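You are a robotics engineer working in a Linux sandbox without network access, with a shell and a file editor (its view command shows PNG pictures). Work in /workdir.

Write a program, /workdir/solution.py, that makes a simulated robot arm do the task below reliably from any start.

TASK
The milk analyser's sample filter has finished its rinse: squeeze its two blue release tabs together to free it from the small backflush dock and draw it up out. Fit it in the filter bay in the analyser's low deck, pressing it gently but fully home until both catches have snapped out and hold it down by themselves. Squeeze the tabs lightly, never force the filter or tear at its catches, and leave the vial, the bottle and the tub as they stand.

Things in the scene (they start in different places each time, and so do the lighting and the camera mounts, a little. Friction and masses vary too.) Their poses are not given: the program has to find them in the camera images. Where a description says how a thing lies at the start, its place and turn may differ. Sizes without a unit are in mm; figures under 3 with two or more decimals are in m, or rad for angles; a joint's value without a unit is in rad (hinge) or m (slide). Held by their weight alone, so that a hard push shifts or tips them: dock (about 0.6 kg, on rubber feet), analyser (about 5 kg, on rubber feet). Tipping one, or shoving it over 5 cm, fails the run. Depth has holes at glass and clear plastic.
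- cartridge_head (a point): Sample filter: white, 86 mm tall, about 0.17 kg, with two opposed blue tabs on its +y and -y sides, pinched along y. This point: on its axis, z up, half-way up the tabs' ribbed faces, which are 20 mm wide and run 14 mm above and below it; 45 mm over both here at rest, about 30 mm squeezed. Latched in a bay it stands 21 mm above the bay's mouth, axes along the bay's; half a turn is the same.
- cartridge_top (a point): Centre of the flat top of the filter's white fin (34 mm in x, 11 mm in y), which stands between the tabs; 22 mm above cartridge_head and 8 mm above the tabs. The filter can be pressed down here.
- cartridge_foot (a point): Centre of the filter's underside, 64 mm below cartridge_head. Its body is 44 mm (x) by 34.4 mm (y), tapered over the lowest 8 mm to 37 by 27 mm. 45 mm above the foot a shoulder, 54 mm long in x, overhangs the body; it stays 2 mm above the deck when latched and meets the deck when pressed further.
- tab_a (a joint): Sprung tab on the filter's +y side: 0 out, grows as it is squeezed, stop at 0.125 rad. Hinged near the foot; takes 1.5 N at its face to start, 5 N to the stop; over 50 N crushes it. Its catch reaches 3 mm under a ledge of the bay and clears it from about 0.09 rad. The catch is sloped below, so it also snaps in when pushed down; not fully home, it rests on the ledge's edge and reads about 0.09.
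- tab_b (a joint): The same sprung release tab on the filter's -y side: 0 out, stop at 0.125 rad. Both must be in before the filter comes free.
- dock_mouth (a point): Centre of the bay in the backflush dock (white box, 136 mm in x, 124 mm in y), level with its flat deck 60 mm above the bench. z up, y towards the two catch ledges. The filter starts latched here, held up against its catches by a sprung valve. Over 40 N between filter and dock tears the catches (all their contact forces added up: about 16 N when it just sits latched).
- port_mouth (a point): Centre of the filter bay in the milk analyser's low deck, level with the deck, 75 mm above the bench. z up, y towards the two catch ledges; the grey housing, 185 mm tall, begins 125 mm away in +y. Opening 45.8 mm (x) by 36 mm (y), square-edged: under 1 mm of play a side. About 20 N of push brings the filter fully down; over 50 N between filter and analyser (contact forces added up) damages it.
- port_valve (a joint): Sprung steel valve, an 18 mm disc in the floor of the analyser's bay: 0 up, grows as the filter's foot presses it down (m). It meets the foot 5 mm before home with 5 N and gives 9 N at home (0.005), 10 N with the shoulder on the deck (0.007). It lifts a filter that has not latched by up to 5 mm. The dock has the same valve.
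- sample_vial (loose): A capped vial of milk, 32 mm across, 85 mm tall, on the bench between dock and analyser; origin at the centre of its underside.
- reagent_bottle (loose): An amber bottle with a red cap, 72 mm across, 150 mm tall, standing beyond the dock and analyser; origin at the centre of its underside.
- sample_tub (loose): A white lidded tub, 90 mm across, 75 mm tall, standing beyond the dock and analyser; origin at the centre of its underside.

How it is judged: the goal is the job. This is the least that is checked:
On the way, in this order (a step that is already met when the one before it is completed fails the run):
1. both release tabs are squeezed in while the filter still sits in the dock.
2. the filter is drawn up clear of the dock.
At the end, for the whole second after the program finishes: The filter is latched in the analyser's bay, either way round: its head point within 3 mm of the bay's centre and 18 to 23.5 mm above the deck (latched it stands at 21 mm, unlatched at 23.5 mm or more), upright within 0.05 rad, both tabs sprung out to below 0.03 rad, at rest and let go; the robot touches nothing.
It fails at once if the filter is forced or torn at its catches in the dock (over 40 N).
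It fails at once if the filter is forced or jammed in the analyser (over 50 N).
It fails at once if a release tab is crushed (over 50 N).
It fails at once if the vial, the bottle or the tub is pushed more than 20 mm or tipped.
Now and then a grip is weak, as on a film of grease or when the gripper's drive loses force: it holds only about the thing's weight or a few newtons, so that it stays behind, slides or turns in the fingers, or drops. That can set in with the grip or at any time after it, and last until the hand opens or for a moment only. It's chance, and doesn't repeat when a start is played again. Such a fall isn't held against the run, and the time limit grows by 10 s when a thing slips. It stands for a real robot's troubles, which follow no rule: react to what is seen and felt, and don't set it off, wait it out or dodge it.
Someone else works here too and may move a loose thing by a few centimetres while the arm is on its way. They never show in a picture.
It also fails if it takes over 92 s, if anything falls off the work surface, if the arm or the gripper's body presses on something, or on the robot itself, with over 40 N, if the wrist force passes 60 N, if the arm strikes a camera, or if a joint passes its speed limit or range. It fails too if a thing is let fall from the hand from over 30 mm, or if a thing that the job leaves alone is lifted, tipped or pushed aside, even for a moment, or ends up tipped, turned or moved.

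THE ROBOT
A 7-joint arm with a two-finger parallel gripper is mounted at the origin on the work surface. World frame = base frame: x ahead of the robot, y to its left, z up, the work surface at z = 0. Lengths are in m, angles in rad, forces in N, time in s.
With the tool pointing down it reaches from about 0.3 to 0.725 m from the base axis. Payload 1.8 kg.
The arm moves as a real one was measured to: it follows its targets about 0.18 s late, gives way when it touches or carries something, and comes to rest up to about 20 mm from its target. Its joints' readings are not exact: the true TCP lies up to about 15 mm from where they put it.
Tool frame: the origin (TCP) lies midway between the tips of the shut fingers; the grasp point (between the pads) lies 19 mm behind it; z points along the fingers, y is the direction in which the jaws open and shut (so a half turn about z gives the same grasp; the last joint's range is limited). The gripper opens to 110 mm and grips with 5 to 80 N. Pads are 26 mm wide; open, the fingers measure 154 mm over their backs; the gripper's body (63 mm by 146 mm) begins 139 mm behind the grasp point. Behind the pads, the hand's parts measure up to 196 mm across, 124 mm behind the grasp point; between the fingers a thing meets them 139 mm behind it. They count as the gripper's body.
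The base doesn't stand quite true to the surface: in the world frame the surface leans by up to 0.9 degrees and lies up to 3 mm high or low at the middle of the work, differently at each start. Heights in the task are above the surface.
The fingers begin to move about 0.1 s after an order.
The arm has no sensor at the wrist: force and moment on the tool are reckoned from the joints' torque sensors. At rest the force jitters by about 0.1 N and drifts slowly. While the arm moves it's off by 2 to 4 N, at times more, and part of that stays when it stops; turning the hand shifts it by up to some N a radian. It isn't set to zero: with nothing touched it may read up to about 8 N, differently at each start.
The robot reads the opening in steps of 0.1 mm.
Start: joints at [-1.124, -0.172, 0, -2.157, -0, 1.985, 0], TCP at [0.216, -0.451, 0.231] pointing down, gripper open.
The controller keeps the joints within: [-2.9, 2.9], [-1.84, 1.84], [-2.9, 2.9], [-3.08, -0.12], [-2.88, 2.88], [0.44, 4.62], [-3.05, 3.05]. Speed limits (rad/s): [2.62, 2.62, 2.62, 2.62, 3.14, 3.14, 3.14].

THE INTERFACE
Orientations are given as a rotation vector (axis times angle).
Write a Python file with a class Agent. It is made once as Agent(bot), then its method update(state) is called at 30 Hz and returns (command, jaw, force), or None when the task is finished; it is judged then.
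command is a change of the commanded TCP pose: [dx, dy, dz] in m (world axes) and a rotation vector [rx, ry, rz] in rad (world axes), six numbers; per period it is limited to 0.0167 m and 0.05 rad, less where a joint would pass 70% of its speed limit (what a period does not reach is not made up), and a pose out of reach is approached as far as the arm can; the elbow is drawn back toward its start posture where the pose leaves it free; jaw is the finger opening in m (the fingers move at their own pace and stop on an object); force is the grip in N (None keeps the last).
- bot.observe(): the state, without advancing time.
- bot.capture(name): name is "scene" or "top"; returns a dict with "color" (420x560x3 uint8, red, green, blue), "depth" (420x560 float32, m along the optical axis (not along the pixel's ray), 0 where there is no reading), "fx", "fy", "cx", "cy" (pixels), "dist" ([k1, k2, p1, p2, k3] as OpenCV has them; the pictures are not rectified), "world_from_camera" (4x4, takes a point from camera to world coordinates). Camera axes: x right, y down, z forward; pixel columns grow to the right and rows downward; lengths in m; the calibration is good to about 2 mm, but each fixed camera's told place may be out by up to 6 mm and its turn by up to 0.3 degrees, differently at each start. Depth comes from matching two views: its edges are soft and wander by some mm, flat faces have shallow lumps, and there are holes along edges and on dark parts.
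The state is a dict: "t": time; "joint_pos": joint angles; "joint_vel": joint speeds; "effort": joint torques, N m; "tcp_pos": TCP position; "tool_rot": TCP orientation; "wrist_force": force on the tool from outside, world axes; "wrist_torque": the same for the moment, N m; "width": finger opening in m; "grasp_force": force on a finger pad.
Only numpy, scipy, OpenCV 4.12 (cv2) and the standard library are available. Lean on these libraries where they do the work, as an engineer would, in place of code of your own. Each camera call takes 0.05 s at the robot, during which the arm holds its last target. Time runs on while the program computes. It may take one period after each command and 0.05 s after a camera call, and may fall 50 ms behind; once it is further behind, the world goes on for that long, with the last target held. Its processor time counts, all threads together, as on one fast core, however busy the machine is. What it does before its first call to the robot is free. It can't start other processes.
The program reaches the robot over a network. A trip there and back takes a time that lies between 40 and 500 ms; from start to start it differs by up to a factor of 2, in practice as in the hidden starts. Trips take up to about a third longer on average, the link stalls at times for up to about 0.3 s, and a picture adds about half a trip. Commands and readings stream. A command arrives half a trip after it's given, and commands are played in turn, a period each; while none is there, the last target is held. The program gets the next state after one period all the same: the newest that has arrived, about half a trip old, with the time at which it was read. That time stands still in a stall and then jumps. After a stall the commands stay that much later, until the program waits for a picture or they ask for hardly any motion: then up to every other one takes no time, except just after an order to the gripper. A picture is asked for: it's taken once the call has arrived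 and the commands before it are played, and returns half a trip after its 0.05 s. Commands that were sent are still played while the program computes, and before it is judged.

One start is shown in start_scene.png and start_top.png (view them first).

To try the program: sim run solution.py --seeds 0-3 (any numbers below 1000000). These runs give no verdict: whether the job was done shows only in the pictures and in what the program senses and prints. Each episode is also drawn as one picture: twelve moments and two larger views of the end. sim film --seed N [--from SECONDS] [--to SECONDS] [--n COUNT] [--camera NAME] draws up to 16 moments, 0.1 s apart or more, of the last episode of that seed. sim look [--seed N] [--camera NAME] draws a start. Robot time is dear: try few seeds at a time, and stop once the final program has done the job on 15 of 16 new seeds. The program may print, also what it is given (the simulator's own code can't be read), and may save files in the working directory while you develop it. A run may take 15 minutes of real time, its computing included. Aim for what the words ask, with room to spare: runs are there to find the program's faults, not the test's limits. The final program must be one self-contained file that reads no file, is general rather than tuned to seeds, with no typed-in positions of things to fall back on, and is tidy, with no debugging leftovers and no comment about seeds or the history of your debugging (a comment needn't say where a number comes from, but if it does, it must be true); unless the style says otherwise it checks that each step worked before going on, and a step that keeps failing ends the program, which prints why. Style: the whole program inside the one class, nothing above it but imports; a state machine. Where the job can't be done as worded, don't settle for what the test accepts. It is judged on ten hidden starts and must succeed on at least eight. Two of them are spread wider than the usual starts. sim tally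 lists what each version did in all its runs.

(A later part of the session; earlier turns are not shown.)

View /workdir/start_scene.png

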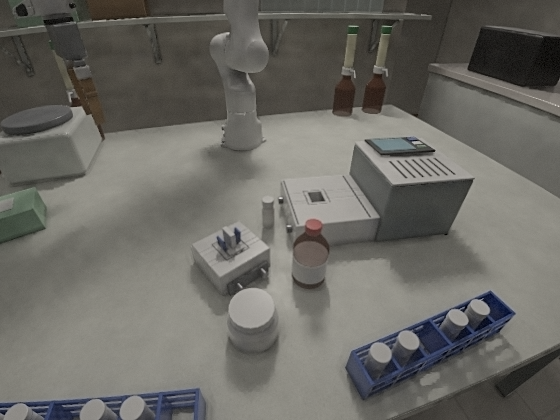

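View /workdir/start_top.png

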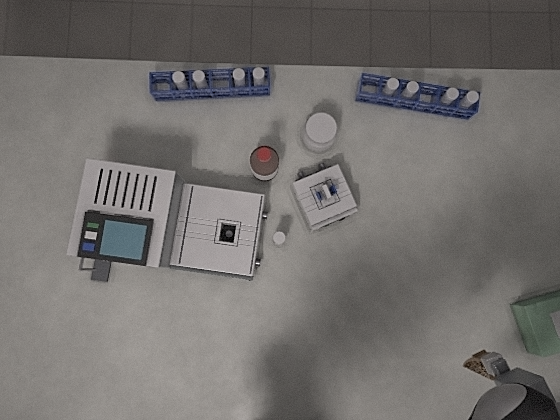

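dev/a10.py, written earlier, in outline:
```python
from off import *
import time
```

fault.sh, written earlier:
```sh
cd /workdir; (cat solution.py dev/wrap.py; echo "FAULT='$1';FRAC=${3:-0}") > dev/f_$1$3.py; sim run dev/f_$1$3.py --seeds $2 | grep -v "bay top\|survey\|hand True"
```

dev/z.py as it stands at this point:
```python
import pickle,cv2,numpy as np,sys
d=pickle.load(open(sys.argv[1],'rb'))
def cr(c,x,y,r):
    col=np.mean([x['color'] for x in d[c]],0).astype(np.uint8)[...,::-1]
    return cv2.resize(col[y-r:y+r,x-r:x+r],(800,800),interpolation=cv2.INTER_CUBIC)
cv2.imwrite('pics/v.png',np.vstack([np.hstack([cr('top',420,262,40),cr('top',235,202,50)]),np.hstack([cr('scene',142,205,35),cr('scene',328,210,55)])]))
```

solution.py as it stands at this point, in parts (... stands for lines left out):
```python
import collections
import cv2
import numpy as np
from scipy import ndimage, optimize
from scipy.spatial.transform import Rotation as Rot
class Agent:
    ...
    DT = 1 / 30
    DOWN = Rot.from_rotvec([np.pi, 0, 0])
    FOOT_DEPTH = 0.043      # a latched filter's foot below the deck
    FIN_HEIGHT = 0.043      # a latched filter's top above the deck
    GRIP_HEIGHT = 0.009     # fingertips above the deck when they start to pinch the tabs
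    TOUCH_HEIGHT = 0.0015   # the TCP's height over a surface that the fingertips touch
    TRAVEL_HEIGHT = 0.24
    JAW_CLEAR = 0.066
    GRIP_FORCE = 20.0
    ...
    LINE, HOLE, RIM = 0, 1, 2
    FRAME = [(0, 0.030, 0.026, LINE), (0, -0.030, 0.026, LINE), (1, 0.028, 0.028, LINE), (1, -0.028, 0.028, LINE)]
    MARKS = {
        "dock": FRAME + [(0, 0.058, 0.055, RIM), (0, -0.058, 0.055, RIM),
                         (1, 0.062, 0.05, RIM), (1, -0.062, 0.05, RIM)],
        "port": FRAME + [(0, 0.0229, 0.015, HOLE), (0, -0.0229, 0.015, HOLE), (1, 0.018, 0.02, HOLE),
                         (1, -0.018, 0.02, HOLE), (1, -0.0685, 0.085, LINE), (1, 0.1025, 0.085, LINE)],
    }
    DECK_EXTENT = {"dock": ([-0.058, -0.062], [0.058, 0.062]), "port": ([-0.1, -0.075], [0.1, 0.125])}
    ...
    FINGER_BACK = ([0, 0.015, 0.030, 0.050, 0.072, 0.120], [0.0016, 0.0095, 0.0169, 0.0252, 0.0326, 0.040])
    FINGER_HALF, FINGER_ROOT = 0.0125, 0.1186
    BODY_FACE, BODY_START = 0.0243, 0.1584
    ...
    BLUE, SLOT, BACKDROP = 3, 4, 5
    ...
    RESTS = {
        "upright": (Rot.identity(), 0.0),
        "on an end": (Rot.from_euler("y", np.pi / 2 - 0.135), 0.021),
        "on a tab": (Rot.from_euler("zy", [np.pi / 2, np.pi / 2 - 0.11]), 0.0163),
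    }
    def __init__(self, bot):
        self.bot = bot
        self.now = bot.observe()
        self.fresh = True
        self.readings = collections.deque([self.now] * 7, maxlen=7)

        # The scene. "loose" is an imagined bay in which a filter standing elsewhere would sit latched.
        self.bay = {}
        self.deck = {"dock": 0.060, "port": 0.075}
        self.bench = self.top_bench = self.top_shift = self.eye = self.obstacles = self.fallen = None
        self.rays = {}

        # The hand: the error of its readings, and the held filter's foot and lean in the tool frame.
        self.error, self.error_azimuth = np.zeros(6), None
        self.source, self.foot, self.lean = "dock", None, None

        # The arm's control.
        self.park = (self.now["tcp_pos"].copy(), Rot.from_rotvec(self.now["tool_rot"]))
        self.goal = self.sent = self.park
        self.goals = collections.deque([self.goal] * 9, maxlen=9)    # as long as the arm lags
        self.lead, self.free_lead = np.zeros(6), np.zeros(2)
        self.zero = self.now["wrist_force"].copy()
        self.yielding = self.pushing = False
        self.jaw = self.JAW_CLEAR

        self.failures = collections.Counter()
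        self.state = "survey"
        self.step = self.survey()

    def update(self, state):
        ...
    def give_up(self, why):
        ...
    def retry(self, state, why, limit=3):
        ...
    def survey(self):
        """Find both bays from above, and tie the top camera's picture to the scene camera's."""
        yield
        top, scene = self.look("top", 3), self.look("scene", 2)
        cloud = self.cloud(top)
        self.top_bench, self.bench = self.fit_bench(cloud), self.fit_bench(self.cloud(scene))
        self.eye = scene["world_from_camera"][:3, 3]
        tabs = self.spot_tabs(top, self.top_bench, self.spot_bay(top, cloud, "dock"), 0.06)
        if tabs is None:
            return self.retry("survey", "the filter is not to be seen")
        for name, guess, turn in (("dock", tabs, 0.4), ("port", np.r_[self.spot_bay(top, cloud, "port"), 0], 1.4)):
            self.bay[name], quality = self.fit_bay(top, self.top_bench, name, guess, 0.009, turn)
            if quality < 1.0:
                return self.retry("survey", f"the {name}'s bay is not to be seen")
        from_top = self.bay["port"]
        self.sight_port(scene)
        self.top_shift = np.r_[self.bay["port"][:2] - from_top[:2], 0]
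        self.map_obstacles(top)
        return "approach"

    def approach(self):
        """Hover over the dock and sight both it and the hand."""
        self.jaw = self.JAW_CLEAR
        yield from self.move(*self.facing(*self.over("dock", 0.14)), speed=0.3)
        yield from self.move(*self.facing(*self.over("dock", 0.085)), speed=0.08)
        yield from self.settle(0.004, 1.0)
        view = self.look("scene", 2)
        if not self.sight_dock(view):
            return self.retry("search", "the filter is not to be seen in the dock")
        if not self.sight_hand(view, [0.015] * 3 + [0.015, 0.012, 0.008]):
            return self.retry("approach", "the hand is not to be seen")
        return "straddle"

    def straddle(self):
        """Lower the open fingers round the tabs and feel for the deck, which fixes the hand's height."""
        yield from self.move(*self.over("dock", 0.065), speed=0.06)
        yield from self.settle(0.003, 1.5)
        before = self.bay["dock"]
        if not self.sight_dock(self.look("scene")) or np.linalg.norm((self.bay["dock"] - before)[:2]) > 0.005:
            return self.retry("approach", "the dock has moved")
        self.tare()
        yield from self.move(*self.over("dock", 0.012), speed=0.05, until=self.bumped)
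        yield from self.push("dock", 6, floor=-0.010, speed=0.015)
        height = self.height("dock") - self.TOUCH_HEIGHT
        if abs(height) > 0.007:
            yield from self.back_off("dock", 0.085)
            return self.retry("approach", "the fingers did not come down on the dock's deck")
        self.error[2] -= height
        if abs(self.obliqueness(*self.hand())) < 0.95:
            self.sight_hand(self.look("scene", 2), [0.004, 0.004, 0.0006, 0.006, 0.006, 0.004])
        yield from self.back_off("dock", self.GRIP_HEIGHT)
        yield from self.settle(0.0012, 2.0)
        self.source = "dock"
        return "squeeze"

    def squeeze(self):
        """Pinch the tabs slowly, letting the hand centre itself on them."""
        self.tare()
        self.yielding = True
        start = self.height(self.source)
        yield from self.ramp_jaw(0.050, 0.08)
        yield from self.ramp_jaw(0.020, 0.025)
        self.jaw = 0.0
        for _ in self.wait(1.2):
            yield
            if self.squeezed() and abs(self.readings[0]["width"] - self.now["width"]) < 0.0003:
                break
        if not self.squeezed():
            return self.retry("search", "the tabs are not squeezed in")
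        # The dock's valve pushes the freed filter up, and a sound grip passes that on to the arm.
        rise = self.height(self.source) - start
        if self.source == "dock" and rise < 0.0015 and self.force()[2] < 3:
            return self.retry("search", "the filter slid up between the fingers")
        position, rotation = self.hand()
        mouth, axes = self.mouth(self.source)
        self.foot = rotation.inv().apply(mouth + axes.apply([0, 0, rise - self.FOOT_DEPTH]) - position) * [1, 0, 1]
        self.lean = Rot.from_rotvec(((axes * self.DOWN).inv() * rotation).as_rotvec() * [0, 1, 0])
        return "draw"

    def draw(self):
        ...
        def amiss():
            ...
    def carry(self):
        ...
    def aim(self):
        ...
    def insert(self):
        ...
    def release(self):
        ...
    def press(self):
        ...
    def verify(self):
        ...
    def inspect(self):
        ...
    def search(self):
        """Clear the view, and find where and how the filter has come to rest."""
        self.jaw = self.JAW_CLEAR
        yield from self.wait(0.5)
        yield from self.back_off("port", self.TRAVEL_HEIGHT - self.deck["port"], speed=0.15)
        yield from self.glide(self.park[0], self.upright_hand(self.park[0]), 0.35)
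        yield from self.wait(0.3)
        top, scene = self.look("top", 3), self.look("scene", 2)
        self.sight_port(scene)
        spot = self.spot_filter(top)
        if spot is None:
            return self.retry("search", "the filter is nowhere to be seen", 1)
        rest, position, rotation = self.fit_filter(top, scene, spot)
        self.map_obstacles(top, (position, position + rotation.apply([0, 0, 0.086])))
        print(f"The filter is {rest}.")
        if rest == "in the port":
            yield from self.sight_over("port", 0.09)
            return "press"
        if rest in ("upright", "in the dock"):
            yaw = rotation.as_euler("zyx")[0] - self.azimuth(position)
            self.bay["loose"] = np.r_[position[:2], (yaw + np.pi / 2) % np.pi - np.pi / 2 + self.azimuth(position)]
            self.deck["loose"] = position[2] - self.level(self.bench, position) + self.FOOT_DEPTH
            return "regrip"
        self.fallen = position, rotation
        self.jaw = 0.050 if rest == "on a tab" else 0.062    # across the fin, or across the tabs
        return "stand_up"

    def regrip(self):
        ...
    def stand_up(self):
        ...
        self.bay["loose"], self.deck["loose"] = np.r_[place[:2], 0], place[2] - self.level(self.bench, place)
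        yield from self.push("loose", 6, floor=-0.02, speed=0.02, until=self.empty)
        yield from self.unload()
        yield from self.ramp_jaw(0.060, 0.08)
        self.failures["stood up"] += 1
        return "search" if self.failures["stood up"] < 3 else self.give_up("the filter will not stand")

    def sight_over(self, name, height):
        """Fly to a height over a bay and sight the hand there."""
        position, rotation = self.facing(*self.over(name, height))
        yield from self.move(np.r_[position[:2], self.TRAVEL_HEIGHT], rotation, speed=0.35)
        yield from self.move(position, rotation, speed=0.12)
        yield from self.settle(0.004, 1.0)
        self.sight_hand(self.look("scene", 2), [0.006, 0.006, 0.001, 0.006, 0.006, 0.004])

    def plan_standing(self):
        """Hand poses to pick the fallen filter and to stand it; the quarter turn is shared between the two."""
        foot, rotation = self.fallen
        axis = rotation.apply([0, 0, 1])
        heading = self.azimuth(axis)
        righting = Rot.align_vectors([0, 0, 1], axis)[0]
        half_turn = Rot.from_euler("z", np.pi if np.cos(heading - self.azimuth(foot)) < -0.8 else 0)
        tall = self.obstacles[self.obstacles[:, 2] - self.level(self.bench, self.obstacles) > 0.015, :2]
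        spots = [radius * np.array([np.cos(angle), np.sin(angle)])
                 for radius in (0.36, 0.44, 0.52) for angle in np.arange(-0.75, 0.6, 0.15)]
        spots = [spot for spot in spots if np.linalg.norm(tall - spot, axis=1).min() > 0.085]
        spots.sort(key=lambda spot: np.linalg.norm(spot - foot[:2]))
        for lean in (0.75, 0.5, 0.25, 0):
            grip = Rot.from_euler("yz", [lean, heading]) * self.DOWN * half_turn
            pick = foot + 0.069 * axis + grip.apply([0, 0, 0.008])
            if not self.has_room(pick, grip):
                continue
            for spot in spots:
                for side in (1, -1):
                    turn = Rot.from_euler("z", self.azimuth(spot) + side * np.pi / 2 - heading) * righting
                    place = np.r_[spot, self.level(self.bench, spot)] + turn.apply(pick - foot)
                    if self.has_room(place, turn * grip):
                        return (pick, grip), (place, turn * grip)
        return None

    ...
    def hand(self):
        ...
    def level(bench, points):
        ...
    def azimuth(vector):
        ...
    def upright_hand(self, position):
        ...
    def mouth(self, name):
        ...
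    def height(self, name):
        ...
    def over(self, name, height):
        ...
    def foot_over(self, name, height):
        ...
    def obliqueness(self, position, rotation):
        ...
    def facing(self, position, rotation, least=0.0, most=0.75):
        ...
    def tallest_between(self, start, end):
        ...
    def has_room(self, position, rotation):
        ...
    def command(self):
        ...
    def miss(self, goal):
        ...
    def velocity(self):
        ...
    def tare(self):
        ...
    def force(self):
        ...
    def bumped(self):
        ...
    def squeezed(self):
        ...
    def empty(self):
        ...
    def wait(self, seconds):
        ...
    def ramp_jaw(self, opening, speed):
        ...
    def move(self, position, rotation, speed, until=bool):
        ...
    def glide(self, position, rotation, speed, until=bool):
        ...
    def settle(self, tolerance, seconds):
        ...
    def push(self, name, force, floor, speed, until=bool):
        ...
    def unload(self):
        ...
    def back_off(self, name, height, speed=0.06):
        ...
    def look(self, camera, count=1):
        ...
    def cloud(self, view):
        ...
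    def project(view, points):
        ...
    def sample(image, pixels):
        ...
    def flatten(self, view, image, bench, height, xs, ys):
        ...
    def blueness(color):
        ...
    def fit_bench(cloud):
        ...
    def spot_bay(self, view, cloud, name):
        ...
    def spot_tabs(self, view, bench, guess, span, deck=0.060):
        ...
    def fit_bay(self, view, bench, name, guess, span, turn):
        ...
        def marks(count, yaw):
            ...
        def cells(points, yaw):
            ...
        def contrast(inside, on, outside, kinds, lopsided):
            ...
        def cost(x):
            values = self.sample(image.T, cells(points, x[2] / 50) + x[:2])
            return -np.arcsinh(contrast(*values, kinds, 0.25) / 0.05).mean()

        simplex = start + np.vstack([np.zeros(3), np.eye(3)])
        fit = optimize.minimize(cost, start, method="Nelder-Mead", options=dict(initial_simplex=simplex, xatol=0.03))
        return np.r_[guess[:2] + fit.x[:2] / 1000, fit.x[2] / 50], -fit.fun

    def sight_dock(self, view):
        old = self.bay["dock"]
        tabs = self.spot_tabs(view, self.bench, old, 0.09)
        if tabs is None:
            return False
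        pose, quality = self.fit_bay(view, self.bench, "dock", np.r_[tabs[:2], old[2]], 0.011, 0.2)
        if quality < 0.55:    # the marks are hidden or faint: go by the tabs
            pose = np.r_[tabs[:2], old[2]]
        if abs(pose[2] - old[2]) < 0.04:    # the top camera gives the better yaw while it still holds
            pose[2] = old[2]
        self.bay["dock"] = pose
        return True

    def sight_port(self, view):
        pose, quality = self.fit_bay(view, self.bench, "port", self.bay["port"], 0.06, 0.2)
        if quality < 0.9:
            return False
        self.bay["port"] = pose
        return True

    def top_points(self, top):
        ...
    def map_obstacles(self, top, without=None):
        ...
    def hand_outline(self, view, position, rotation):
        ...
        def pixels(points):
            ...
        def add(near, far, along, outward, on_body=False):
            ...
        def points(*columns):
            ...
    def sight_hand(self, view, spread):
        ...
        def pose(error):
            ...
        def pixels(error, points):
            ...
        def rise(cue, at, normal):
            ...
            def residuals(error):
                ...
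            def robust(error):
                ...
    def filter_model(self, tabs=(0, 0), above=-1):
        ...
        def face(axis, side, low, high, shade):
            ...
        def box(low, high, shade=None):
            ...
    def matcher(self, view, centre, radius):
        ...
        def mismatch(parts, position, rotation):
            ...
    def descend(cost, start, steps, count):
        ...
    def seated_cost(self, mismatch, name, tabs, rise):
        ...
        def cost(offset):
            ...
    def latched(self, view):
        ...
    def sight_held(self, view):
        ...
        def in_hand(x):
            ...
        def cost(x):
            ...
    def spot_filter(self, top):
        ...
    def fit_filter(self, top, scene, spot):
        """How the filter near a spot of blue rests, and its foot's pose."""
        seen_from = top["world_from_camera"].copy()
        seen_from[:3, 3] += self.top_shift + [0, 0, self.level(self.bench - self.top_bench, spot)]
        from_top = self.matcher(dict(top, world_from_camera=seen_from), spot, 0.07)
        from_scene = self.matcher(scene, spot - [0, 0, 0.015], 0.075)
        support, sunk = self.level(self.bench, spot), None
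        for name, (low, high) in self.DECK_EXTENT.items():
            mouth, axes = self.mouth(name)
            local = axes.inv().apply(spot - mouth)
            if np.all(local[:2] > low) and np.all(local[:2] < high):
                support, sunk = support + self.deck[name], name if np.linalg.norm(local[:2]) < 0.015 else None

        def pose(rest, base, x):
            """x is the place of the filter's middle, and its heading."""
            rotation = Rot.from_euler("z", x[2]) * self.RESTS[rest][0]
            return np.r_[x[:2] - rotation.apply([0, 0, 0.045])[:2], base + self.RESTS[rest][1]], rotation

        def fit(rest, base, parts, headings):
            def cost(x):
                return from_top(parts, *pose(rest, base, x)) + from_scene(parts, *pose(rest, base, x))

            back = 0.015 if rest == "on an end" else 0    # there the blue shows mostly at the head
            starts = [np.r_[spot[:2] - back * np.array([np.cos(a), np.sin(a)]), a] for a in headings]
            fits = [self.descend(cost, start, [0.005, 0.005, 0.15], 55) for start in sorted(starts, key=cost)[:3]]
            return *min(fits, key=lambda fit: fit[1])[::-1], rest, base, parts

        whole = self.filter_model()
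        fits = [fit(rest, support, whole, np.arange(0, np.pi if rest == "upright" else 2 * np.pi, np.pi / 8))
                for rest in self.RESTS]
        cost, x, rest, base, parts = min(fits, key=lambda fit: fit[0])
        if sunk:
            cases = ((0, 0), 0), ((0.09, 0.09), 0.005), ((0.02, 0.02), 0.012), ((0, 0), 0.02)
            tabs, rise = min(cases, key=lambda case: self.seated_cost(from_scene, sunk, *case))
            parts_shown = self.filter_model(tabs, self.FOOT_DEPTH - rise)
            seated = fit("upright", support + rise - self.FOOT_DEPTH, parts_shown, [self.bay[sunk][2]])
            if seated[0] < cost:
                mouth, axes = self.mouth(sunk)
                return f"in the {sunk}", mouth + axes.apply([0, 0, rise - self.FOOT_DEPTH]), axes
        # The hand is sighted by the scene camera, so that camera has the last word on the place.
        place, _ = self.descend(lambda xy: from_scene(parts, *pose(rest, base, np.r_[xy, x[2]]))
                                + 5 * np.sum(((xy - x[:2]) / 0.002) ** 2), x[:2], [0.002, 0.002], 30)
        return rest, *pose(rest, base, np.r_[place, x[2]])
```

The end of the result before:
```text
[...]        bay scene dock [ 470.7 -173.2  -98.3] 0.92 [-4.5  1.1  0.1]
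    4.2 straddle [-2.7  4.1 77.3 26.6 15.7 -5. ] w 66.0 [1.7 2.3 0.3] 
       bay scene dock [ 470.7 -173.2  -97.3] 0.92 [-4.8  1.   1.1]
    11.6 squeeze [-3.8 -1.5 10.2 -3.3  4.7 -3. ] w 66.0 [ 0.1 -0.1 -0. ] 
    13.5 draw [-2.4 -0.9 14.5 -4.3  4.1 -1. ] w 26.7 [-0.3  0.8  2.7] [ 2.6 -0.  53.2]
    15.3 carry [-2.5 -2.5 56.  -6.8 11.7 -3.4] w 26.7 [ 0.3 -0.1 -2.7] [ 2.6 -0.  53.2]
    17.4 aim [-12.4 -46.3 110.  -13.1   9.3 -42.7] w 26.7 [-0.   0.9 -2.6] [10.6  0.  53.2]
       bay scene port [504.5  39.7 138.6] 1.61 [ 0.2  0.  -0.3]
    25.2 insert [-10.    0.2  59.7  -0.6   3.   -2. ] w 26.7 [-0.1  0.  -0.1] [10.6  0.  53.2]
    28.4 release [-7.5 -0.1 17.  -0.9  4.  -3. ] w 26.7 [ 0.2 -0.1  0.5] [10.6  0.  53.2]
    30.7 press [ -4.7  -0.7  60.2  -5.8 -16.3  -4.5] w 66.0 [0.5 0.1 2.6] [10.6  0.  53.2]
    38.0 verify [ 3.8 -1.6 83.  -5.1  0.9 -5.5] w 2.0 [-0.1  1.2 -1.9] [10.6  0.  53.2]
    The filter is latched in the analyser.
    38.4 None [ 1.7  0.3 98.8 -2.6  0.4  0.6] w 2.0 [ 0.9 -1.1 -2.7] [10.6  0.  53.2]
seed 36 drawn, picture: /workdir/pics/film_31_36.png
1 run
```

```bash
cd /workdir; cat > dev/a11.py <<'E'
from a10 import *
ims=[]
for id in IDS:
    d=load(id); a=replay(d); top=a.bay['dock']+a.top_shift; r=d['views'][2]; v=r['view']; a.now=r['now']; a.error=r['error']
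    tabs=a.spot_tabs(v,a.bench,top,.09); a.sight_dock(v); mk=a.bay['dock'].copy(); mo,A=a.mouth('dock')
    m=a.matcher(v,mo+[0,0,.02],.045); parts=a.filter_model((0,0),.043)
    x,c=a.descend(lambda x:m(parts,np.r_[x,mo[2]-.043],A),tabs[:2],[.003,.003],60)
    p2,q2=a.fit_bay(v,a.bench,'dock',np.r_[x,top[2]],.003,.0); p1,q1=a.fit_bay(v,a.bench,'dock',mk,.001,0)
    print(id,'top',(top-mk)[:2]*1e3,'tabs',(tabs-mk)[:2]*1e3,'render',(x-mk[:2])*1e3,'refit',(p2-mk)*1e3,'%.2f %.2f'%(q1,q2))
    if id in('1233158','1221692','1235641','1245093'):
        s=np.arange(-.08,.08,.0004); g=np.dstack(np.meshgrid(s,s)); P=A.apply(np.c_[g.reshape(-1,2),np.zeros(len(s)**2)])+mo
        im=cv2.remap(v['color'],a.project(v,P).reshape(len(s),len(s),2).astype(np.float32),None,cv2.INTER_CUBIC); im=np.clip(im[...,::-1]*1.4,0,255).astype(np.uint8).copy()
        for X in(-58,-30,30,58): cv2.line(im,(int(200+X*2.5),190),(int(200+X*2.5),210),(0,255,0))
        ims.append(im)
cv2.imwrite('pics/v.png',np.hstack(ims))
E
python3 dev/a11.py
```

View /workdir/pics/v.png

```text
1216122 top [ -0.4   1.7] tabs [ -4.0  -1.3] render [ -2.4  -0.8] refit [ -0.1  -0.0  -4.6] 1.09 1.08
1220796 top [  2.4  -2.3] tabs [ -5.2  -2.1] render [  2.6  -1.2] refit [ -0.0   0.1 -11.7] 1.17 1.17
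1221692 top [  2.1   4.0] tabs [  5.2   0.7] render [  6.4   1.4] refit [  0.1  -0.4  14.8] 1.32 1.32
1228746 top [  0.4   5.0] tabs [ -2.7  -0.0] render [  0.2  -0.1] refit [  0.0  -0.0 -16.5] 0.92 0.92
1230114 top [ -1.2  -2.8] tabs [ -0.1  -1.0] render [  2.2   0.4] refit [  0.0  -0.0  23.4] 0.79 0.78
1231762 top [ -1.5  -0.7] tabs [ -0.6  -0.6] render [ -0.9   0.3] refit [  0.0  -0.0   1.3] 1.21 1.20
1232077 top [ -0.9  -0.0] tabs [ -1.2   0.2] render [ -0.4   0.3] refit [  0.0  -0.0  14.0] 0.86 0.86
1233158 top [  4.9  -0.9] tabs [  4.8  -1.0] render [  1.4  -0.4] refit [ -0.0   0.0  -1.0] 0.92 0.92
1235641 top [  1.8  -1.0] tabs [ -1.1   0.9] render [  0.3   0.2] refit [  0.0   0.1  -1.6] 1.16 1.16
1237023 top [ -1.1  -2.7] tabs [ -1.2   0.6] render [ -0.3   1.3] refit [ -0.1  -0.0   3.1] 1.03 1.03
1241574 top [  0.3  -0.0] tabs [  0.3  -2.2] render [ -1.5   1.2] refit [  0.0  -0.1  -3.2] 1.06 1.07
1242434 top [  1.2  -0.8] tabs [  0.2  -0.6] render [  1.1   0.2] refit [ -0.0   0.0  -2.5] 1.02 1.02
1242989 top [ -1.4  -0.4] tabs [ -0.4  -1.1] render [  3.9   1.2] refit [  0.1  -0.2   9.1] 1.34 1.34
1244539 top [ -2.5   0.2] tabs [ -2.1  -0.9] render [ -2.8  -0.1] refit [ -0.1   0.0  10.3] 0.82 0.82
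1245093 top [ -3.2  -0.4] tabs [ -3.2  -0.1] render [ -4.0  -0.4] refit [ -0.1  -0.0   6.7] 1.02 1.02
1246130 top [  0.2  -0.1] tabs [  1.9   0.0] render [  6.3   0.6] refit [ -0.2   0.1   5.6] 1.01 1.01
1246324 top [ -2.0   6.0] tabs [  3.5  -0.2] render [  3.8   1.7] refit [  2.7   0.6  11.0] 1.24 1.18
1247095 top [ -0.3   0.2] tabs [ -1.7  -1.7] render [  1.0  -0.1] refit [ -0.1  -0.0  16.6] 1.10 1.10
1249004 top [  5.9  -0.6] tabs [  6.9   0.2] render [  1.8   0.1] refit [ -0.0  -0.0   3.9] 0.99 0.99
1252198 top [ -0.4   1.3] tabs [ -0.4  -0.5] render [  1.6  -0.2] refit [  0.0  -0.1   5.1] 0.85 0.85
```

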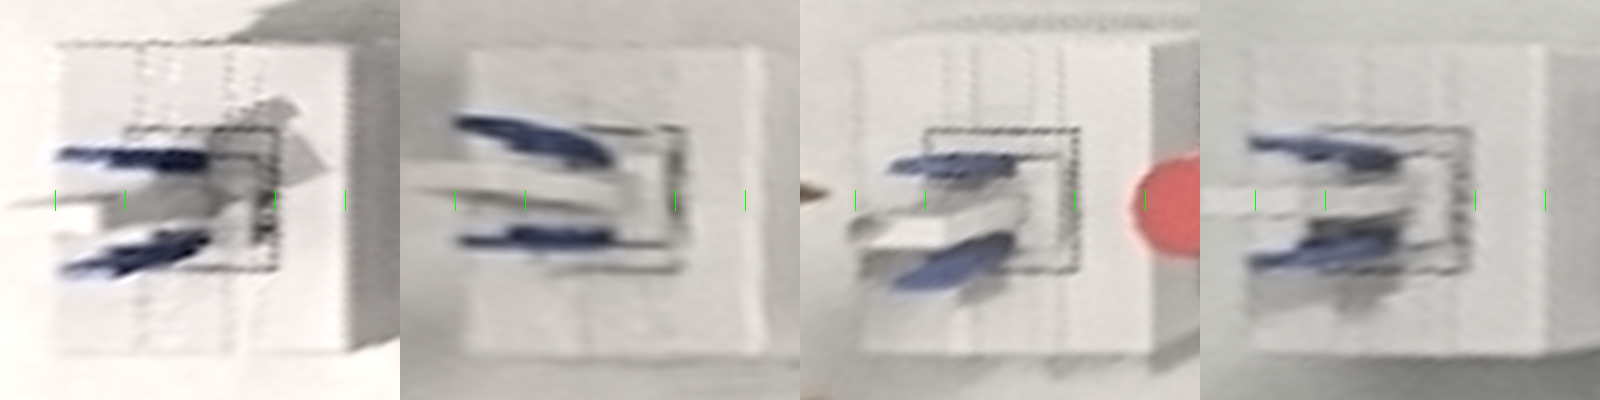

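```bash
cd /workdir; cat > dev/a12.py <<'E'
from a10 import *
GT={'1230114':.8,'1232077':.8,'1237023':.9,'1241574':1.5,'1242434':-1.3,'1244539':2.6,'1247095':1.4,'1235641':-2.7,'1233158':-4}
for id in IDS:
    d=load(id); a=replay(d); top,sc=[r['view'] for r in d['views'][:2]]
    pt,_=a.fit_bay(top,a.top_bench,'port',a.bay['port']-a.top_shift,.004,.04); dy=a.bay['port'][2]-pt[2]
    p0=a.bay['dock']+a.top_shift; v=a.bay['dock']-pt; p1=p0+dy*np.array([-v[1],v[0],1])
    t0=a.spot_tabs(sc,a.bench,p0,.09); ts=[(a.spot_tabs(r['view'],a.bench,p0,.09)-t0)[:2]*1e3 for r in d['views'][2:4]]
    mk=d['views'][3]['bay']['dock']; Q=Rot.from_euler('z',-mk[2])
    print(id,'shift',Q.apply((p0-mk)*[1,1,0])[:2]*1e3,'rigid',Q.apply((p1-mk)*[1,1,0])[:2]*1e3,'truth %.1f'%-GT.get(id,np.nan),*ts)
E
python3 dev/a12.py
```

```text
1216122 shift [  1.2   1.7] rigid [ -1.4   2.5] truth nan [ -0.3  -0.2] [  0.0  -0.0]
1220796 shift [  2.9  -1.6] rigid [  2.3  -2.0] truth nan [ -0.3  -0.1] [ -0.0   0.0]
1221692 shift [  3.6   2.7] rigid [  1.5   3.6] truth nan [ -0.1  -0.2] [ -0.1  -0.2]
1228746 shift [ -0.5   5.0] rigid [ -1.5   5.3] truth nan [  2.0   0.6] [  1.3   0.8]
1230114 shift [ -0.7  -3.0] rigid [ -0.5  -2.8] truth -0.8 [  0.3  -0.4] [ -0.1  -0.4]
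1231762 shift [  1.1  -0.7] rigid [  0.8  -0.6] truth nan [  0.2   0.0] [  0.4   0.1]
1232077 shift [ -0.8  -0.3] rigid [ -0.7  -0.2] truth -0.8 [  0.5   0.1] [  0.5   0.2]
1233158 shift [  4.9  -0.5] rigid [  3.7  -0.4] truth 4.0 [  0.9   0.1] [  0.9  -0.0]
1235641 shift [  1.3  -1.6] rigid [ -0.8  -1.1] truth 2.7 [ -1.3  -0.1] [ -1.2  -0.1]
1237023 shift [  0.5  -2.8] rigid [ -0.9  -3.0] truth -0.9 [ -1.5  -0.0] [ -0.9   0.2]
1241574 shift [  0.3   0.1] rigid [ -1.6  -0.6] truth -1.5 [  0.9  -0.1] [  0.6  -0.0]
1242434 shift [  1.3  -0.3] rigid [  0.1  -0.3] truth 1.3 [ -0.2  -0.1] [  0.2  -0.2]
1242989 shift [ -1.5  -0.4] rigid [ -1.3  -0.3] truth nan [ -0.3   0.1] [ -0.2   0.1]
1244539 shift [ -2.4  -0.2] rigid [ -2.3  -0.3] truth -2.6 [  0.9  -0.2] [  0.9  -0.3]
1245093 shift [ -3.3   0.1] rigid [ -3.1   0.1] truth nan [ -0.3  -0.0] [ -0.4   0.1]
1246130 shift [  0.4  -0.1] rigid [ -0.0  -0.1] truth nan [ -0.3  -0.2] [  0.0  -0.5]
1246324 shift [ -0.7   6.3] rigid [  0.9   5.9] truth nan [ -0.8  -0.4] [ -0.4  -0.2]
1247095 shift [ -0.2   0.1] rigid [ -0.3   0.1] truth -1.4 [  1.1  -0.2] [  1.5   0.2]
1249004 shift [  5.9   0.2] rigid [  3.5   0.9] truth nan [  0.9   0.4] [  0.6   0.3]
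1252198 shift [ -0.8   1.1] rigid [ -0.7   1.1] truth nan [  0.9   0.5] [  1.1   0.4]
```

```bash
cd /workdir; python3 - <<'E'
s=open('solution.py').read()
def rep(a,b):
    global s
    assert a in s,a
    s=s.replace(a,b)
def between(a,b,new):
    global s
    i=s.index(a); j=s.index(b,i); s=s[:i]+new+s[j:]
between('        yield\n        top, scene = self.look("top", 3)','    def approach(','''        yield from self.clear_view()
        top, scene = self.look("top", 3), self.look("scene", 2)
        cloud = self.cloud(top)
        self.top_bench, self.bench = self.fit_bench(cloud), self.fit_bench(self.cloud(scene))
        self.eye = scene["world_from_camera"][:3, 3]
        guess = np.r_[self.spot_bay(top, cloud, "port"), 0]
        from_top, quality = self.fit_bay(top, self.top_bench, "port", guess, 0.009, 1.4)
        self.bay["port"] = from_top
        if quality < 1.0 or not self.sight_port(scene):
            return self.retry("survey", "the analyser's bay is not to be seen")
        self.top_shift = np.r_[self.bay["port"][:2] - from_top[:2], 0]
        if not self.sight_dock(top, scene, self.spot_bay(top, cloud, "dock")):
            return self.retry("survey", "the filter is not to be seen in the dock")
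        self.map_obstacles(top)
        return "approach"

''')
rep('''        if not self.sight_dock(view):
            return self.retry("search", "the filter is not to be seen in the dock")
''','''        if self.dock_moved(view):
            return self.retry("survey", "the dock has moved")
''')
between('        before = self.bay["dock"]\n','        self.tare()','''        if self.dock_moved(self.look("scene")):
            return self.retry("survey", "the dock has moved")
''')
between('    def sight_dock(','    def sight_port(','''    def sight_dock(self, top, scene, guess):
        """Place the dock, with the filter in it. The scene camera looks along its x, so it gives only y."""
        tabs = self.spot_tabs(top, self.top_bench, guess, 0.06)
        if tabs is None:
            return False
        pose, quality = self.fit_bay(top, self.top_bench, "dock", tabs, 0.009, 0.4)
        if quality < 1.0:
            return False
        pose += self.top_shift
        from_scene, quality = self.fit_bay(scene, self.bench, "dock", pose, 0.008, 0)
        if quality > 0.55:
            across = np.array([-np.sin(pose[2]), np.cos(pose[2]), 0])
            pose += across * (across @ (from_scene - pose))
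        self.bay["dock"], self.docked_tabs = pose, self.spot_tabs(scene, self.bench, pose, 0.09)
        return self.docked_tabs is not None

    def dock_moved(self, scene):
        tabs = self.spot_tabs(scene, self.bench, self.bay["dock"], 0.09)
        return tabs is None or np.linalg.norm((tabs - self.docked_tabs)[:2]) > 0.007

''')
rep("self.eye = self.obstacles = self.fallen = None","self.eye = None\n        self.docked_tabs = self.obstacles = self.fallen = None")
between('''        self.jaw = self.JAW_CLEAR
        yield from self.wait(0.5)
        yield from self.back_off("port", self.TRAVEL''','        top, scene','''        self.jaw = self.JAW_CLEAR
        yield from self.wait(0.5)
        yield from self.clear_view()
''')
rep('''        rest, position, rotation = self.fit_filter(top, scene, spot)
''','''        if np.linalg.norm((spot - self.bay["dock"])[:2]) < 0.03:
            self.sight_dock(top, scene, spot)
        rest, position, rotation = self.fit_filter(top, scene, spot)
''')
rep('''    def sight_over(''','''    def clear_view(self):
        """Take the arm up and back to where it started."""
        if self.goal is not self.park:
            yield from self.back_off("port", self.TRAVEL_HEIGHT - self.deck["port"], speed=0.15)
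            yield from self.glide(self.park[0], self.upright_hand(self.park[0]), 0.35)
            yield from self.wait(0.3)
            self.goal = self.park

    def sight_over(''')
between("        # The hand is sighted by the scene camera","NEVER" if 0 else "        return rest, *pose(rest, base, np.r_[place","""        # The top camera has the last word along the scene camera's line of sight, the scene camera across it.
        x, _ = self.descend(lambda x: from_top(parts, *pose(rest, base, x)), x, [0.002, 0.002, 0.04], 40)
        sideways = self.azimuth(self.eye - spot) + np.pi / 2
        shifts = np.outer(np.arange(-7, 8) / 1000, [np.cos(sideways), np.sin(sideways), 0])
        x = x + min(shifts, key=lambda shift: from_scene(parts, *pose(rest, base, x + shift)) + 2e6 * shift @ shift)
""")
rep("*pose(rest, base, np.r_[place, x[2]])","*pose(rest, base, x)")
rep("< -0.8 else 0)","< -0.96 else 0)")
open('solution.py','w').write(s)
E
sed -i "/a.sight_dock(d/d" dev/a10.py; python3 dev/a10.py | head -16;  bash dev/fault.sh carry 31 0.8 & bash dev/fault.sh carry 37-38 0.35; wait
```

```text
1216122 True
[331.5 -153.5  15.5] on an end [373.9 -196.3  15.3] 0.8 s
  plan None 1.0 s
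1242989 True
[467.2 238.0 117.2] on a tab [479.1 200.5  95.5] 0.7 s
  plan [(array([459.9, 264.3,  95.3]), array([  0.1,  -0.2,  -1.0])), (array([341.7, -113.5,  66.8]), array([ -0.3,  -0.9,  -0.4]))] 1.2 s
1228746 True
[395.3 -79.7  37.0] on a tab [434.4 -92.8  17.1] 0.8 s
  plan None 1.8 s
1220796 True
[584.4  12.4  37.2] on a tab [598.1 -25.0  16.5] 1.2 s
  plan None 2.2 s
1252198 True
[489.9 -336.6  81.2] in the dock [491.7 -329.1  16.9] 1.4 s
1247095 True
[574.9 -140.8  74.4] in the dock [573.8 -134.5  16.4] 1.5 s
seed 31: ran (57.5 s, 2.22 s of it while the program computed)
  peaks (forces smoothed over 0.04 s; joint_speed as a share of its limit): {'wrist_N': 9.26, 'joint_speed': 0.47}; upsets: ['analyser was moved 18 mm at 20.4 s']
  printed:
    id 1242989
       bay scene port [480.2 203.6 173.3] 1.68 [-10.2  -3.2   0.3]
       bay scene dock [ 609.1 -336.3  -19. ] 1.21 [ 1.6  0.4 16. ]
    0.0 approach [ -385.1  -126.4   173.1   -12.1    13.1 -1089. ] w 110.5 [0. 0. 0.] 
    4.5 straddle [-2.2  3.9 81.6 21.8  7.8 -6.4] w 66.0 [-2.3  0.1  0.2] 
    13.5 squeeze [-1.3  0.5  8.4 -1.4 -5.3  1.5] w 66.0 [-0.4 -0.1  0.5] 
    15.2 draw [-2.5  1.5 12.9 -1.1 -3.3  1.3] w 26.8 [-0.1 -3.9 -2. ] [ 2.4  0.  51.4]
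    17.1 carry [-6.5 -1.  58.6  0.   3.6 -2.5] w 26.8 [-1.5  0.6 -3.4] [ 2.4  0.  51.4]
    21.1 aim [ -5.2 -16.9 114.2   4.6   9.3  29.6] w 59.9 [-0.4 -0.3 -0.1] [ 2.4  0.  51.4]
    In 'aim', the filter has left the hand; going to 'search'.
    22.5 search [-3.3 -0.1 94.6  2.2  0.  -3.8] w 0.5 [-1.1 -0.   0.4] [ 2.4  0.  51.4]
       bay scene port [480.4 221.8 173.1] 1.66 [ 0.2 18.2 -0.2]
    The filter is on a tab.
    26.5 stand_up [ -388.7  -116.5   172.2     0.7    22.2 -1125. ] w 66.0 [ 1.8 -0.7 -0.9] [ 2.4  0.  51.4]
    48.4 search [   2.7    5.9   -3.2  831.6 -703.5 1575.2] w 33.9 [-2.  -1.3 -0.6] [ 2.4  0.  51.4]
       bay scene port [480.5 221.8 173.3] 1.67 [0.1 0.  0.3]
    The filter is on a tab.
    Stopped in 'stand_up': the filter lies where the hand has no room to stand it up.
    54.3 None [ -396.1  -118.8   170.7   -38.4    23.6 -1098.4] w 66.0 [-0.5  2.4  1.3] [ 2.4  0.  51.4]
seed 31 drawn, picture: /workdir/pics/film_32_31.png
1 run
seed 37: ran (90.42 s, 2.42 s of it while the program computed)
  peaks (forces smoothed over 0.04 s; joint_speed as a share of its limit): {'wrist_N': 19.94, 'joint_speed': 0.58}
  printed:
    id 1221714
       bay scene port [ 423.6  168.1 -106.2] 1.54 [ 4.9  5.2 -6.2]
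       bay scene dock [ 619.2 -236.5  195.4] 1.27 [-4.9 -0.2 -7.2]
    0.0 approach [ -443.7  -130.5   166.6    17.1     9.5 -1326.5] w 110.5 [0. 0. 0.] 
    4.6 straddle [ 5.   8.5 72.7 15.7  8.   1.8] w 66.0 [ 2.2 -3.5  0.2] 
    13.3 squeeze [-2.4  0.3  8.3 -2.4  1.8  1.9] w 66.0 [-0.1 -0.1  0.5] 
    15.0 draw [-2.8 -0.3 13.8 -3.2  1.7 -0.7] w 26.9 [ 1.8 -2.2  0.7] [ 2.9 -0.  51.3]
    16.9 carry [-3.6 -0.9 61.5 -1.5  7.1 -2.6] w 26.9 [ 0.8 -1.4 -0.9] [ 2.9 -0.  51.3]
    In 'carry', the filter has left the hand; going to 'search'.
    20.0 search [ 32.2 -50.1 119.5  -0.1  23.7  79.5] w 5.2 [ 1.6 -0.2 -0.3] [ 2.9 -0.  51.3]
       bay scene port [ 423.5  168.2 -106.2] 1.54 [-0.1  0.1 -0.1]
    The filter is on a tab.
    23.3 stand_up [ -446.3  -111.    160.     38.5    23.7 -1364.3] w 66.0 [-0.9  1.9 -0.9] [ 2.9 -0.  51.3]
    49.8 search [    2.5    -2.9     0.7 -1191.6  -735.3 -1729.6] w 35.6 [1.8 0.1 2.4] [ 2.9 -0.  51.3]
       bay scene port [ 423.6  168.2 -107. ] 1.54 [ 0.  -0.  -0.8]
    The filter is upright.
    53.9 regrip [ -54.  -298.4  176.3   22.6   46.7 -674.4] w 66.0 [-0.4 -1.7  2.7] [ 2.9 -0.  51.3]
    62.5 squeeze [-0.8  0.2 10.6 -0.1  2.2 -1.4] w 66.0 [-0.1  0.4 -0.1] [ 2.9 -0.  51.3]
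    64.2 draw [-0.1 -0.5 11.  -0.1  0.2 -1.4] w 26.8 [-0.  -0.2  4.8] [ 0.1 -0.  53.6]
    66.1 carry [ 3.1 -0.2 49.6 -0.2 -8.5 -2.2] w 26.8 [ 0.9 -2.  -3.4] [ 0.1 -0.  53.6]
    69.0 aim [ -2.8 -39.5  93.9   0.4 -22.   -5.5] w 26.8 [ 0.6 -2.  -3.4] [ 0.1 -0.  53.6]
       bay scene port [ 423.5  168.1 -106.6] 1.51 [-0.1 -0.1  0.4]
    74.8 insert [-0.6 -0.3 60.8  0.5 -1.1 -1.1] w 26.8 [-0.1 -0.3 -0.2] [ 0.1 -0.  53.6]
    77.7 release [ 0.9  0.4 17.3  1.9 -2.8 -1.4] w 26.8 [-0.3  1.1 -1.4] [ 0.1 -0.  53.6]
    79.9 press [  4.4   0.4  58.3   3.1 -15.3  -5.6] w 66.0 [-0.1 -0.5  1. ] [ 0.1 -0.  53.6]
    87.8 verify [ 3.3 -0.2 85.3 -3.2 -0.9 -6.7] w 2.0 [-0.9 -0.7 -0.3] [ 0.1 -0.  53.6]
    The filter is latched in the analyser.
    88.2 None [ 1.3 -0.2 98.4 -4.  -1.4 -4.5] w 2.0 [ 0.8  0.2 -2.1] [ 0.1 -0.  53.6]
seed 38: ran (90.28 s, 3.09 s of it while the program computed)
  peaks (forces smoothed over 0.04 s; joint_speed as a share of its limit): {'wrist_N': 18.83, 'joint_speed': 0.56}; upsets: ['analyser was moved 34 mm at 17.9 s']
  printed:
    id 1234179
       bay scene port [469.2  25.1 189.4] 1.50 [-2.7 -7.6 -1.9]
       bay scene dock [ 582.2 -324.8  134.1] 1.23 [-1.9  0.  -0.2]
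    0.0 approach [ -380.9   -77.6   164.1    11.3    17.9 -1258.3] w 110.5 [0. 0. 0.] 
    4.1 straddle [ -2.9   4.9  78.2  25.5  13.3 -10.7] w 66.0 [-0.7  0.7 -0.1] 
    12.1 squeeze [-3.2 -0.8  8.9  2.   6.5  5.2] w 66.0 [ 0.3 -0.4 -0.2] 
    13.9 draw [-3.8 -0.3 13.7  4.4  6.2  0.8] w 26.9 [0.3 0.5 1.8] [ 4.1 -0.  51.9]
    15.7 carry [-4.3  0.1 59.9  5.  11.   0.7] w 26.9 [-0.3  1.3 -1.6] [ 4.1 -0.  51.9]
    18.6 aim [  5.5 -44.5 120.4  11.   27.5  13.8] w 59.9 [-0.9  1.   1.4] [ 4.1 -0.  51.9]
    In 'aim', the filter has left the hand; going to 'search'.
    20.0 search [ -5.4   3.4  96.5  13.   -4.1 -15. ] w 0.5 [-0.1  0.6 -0.2] [ 4.1 -0.  51.9]
       bay scene port [495.    4.5 190. ] 1.51 [ 25.8 -20.6   0.6]
    The filter is on a tab.
    23.9 stand_up [ -389.2   -70.6   163.2    12.9    29.5 -1260.6] w 66.0 [-1.5  0.4 -0.6] [ 4.1 -0.  51.9]
       hand False [ -7.9   4.4  -3.   23.   17.5 -10.5]
    50.2 search [    6.3    -2.5     0.2 -1265.   -647.1 -1855.6] w 42.9 [0.1 1.4 1.7] [ 4.1 -0.  51.9]
       bay scene port [495.8   4.7 190.2] 1.59 [0.8 0.2 0.2]
    The filter is upright.
    54.5 regrip [  -7.4 -247.8  178.6   14.2   55.7 -517.8] w 66.0 [-0.9 -1.5  1.2] [ 4.1 -0.  51.9]
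    62.8 squeeze [-0.5 -0.1 10.4  0.8  2.9  1.1] w 66.0 [0.2 0.1 0.3] [ 4.1 -0.  51.9]
    64.5 draw [ 0.1  0.2 11.   1.4  1.   1.3] w 26.8 [-2.2  2.2  5.1] [-0.1  0.  53.4]
    66.3 carry [-1.2 -0.5 47.3  0.6 -7.   0.3] w 26.8 [-1.9  0.5  0.8] [-0.1  0.  53.4]
    68.8 aim [ -38.3  -41.8   93.1  -10.4  -23.1 -164.2] w 26.8 [-1.   1.  -0.5] [-0.1  0.  53.4]
       bay scene port [495.9   4.7 189.4] 1.52 [ 0.  -0.1 -0.8]
    74.7 insert [-0.5  1.1 62.1  4.4  0.3 -2.8] w 26.8 [ 0.  -0.  -0.1] [-0.1  0.  53.4]
    77.8 release [ 0.2  1.3 16.8 -0.3 -0.3 -1.5] w 26.8 [ 0.  -0.4 -0.3] [-0.1  0.  53.4]
    80.1 press [  5.   -1.2  61.9  -9.2 -17.1  -2.2] w 66.0 [ 1.2 -0.5  1.7] [-0.1  0.  53.4]
    87.9 verify [ 2.4 -1.2 88.9 -1.2 -0.1 -1.5] w 2.0 [-0.1 -0.5 -1. ] [-0.1  0.  53.4]
    The filter is latched in the analyser.
    88.3 None [ 0.9 -0.9 98.4 -1.2  0.2 -1.6] w 2.0 [-0.4 -0.8 -0.7] [-0.1  0.  53.4]
seed 37 drawn, picture: /workdir/pics/film_34_37.png
seed 38 drawn, picture: /workdir/pics/film_34_38.png
2 run
```

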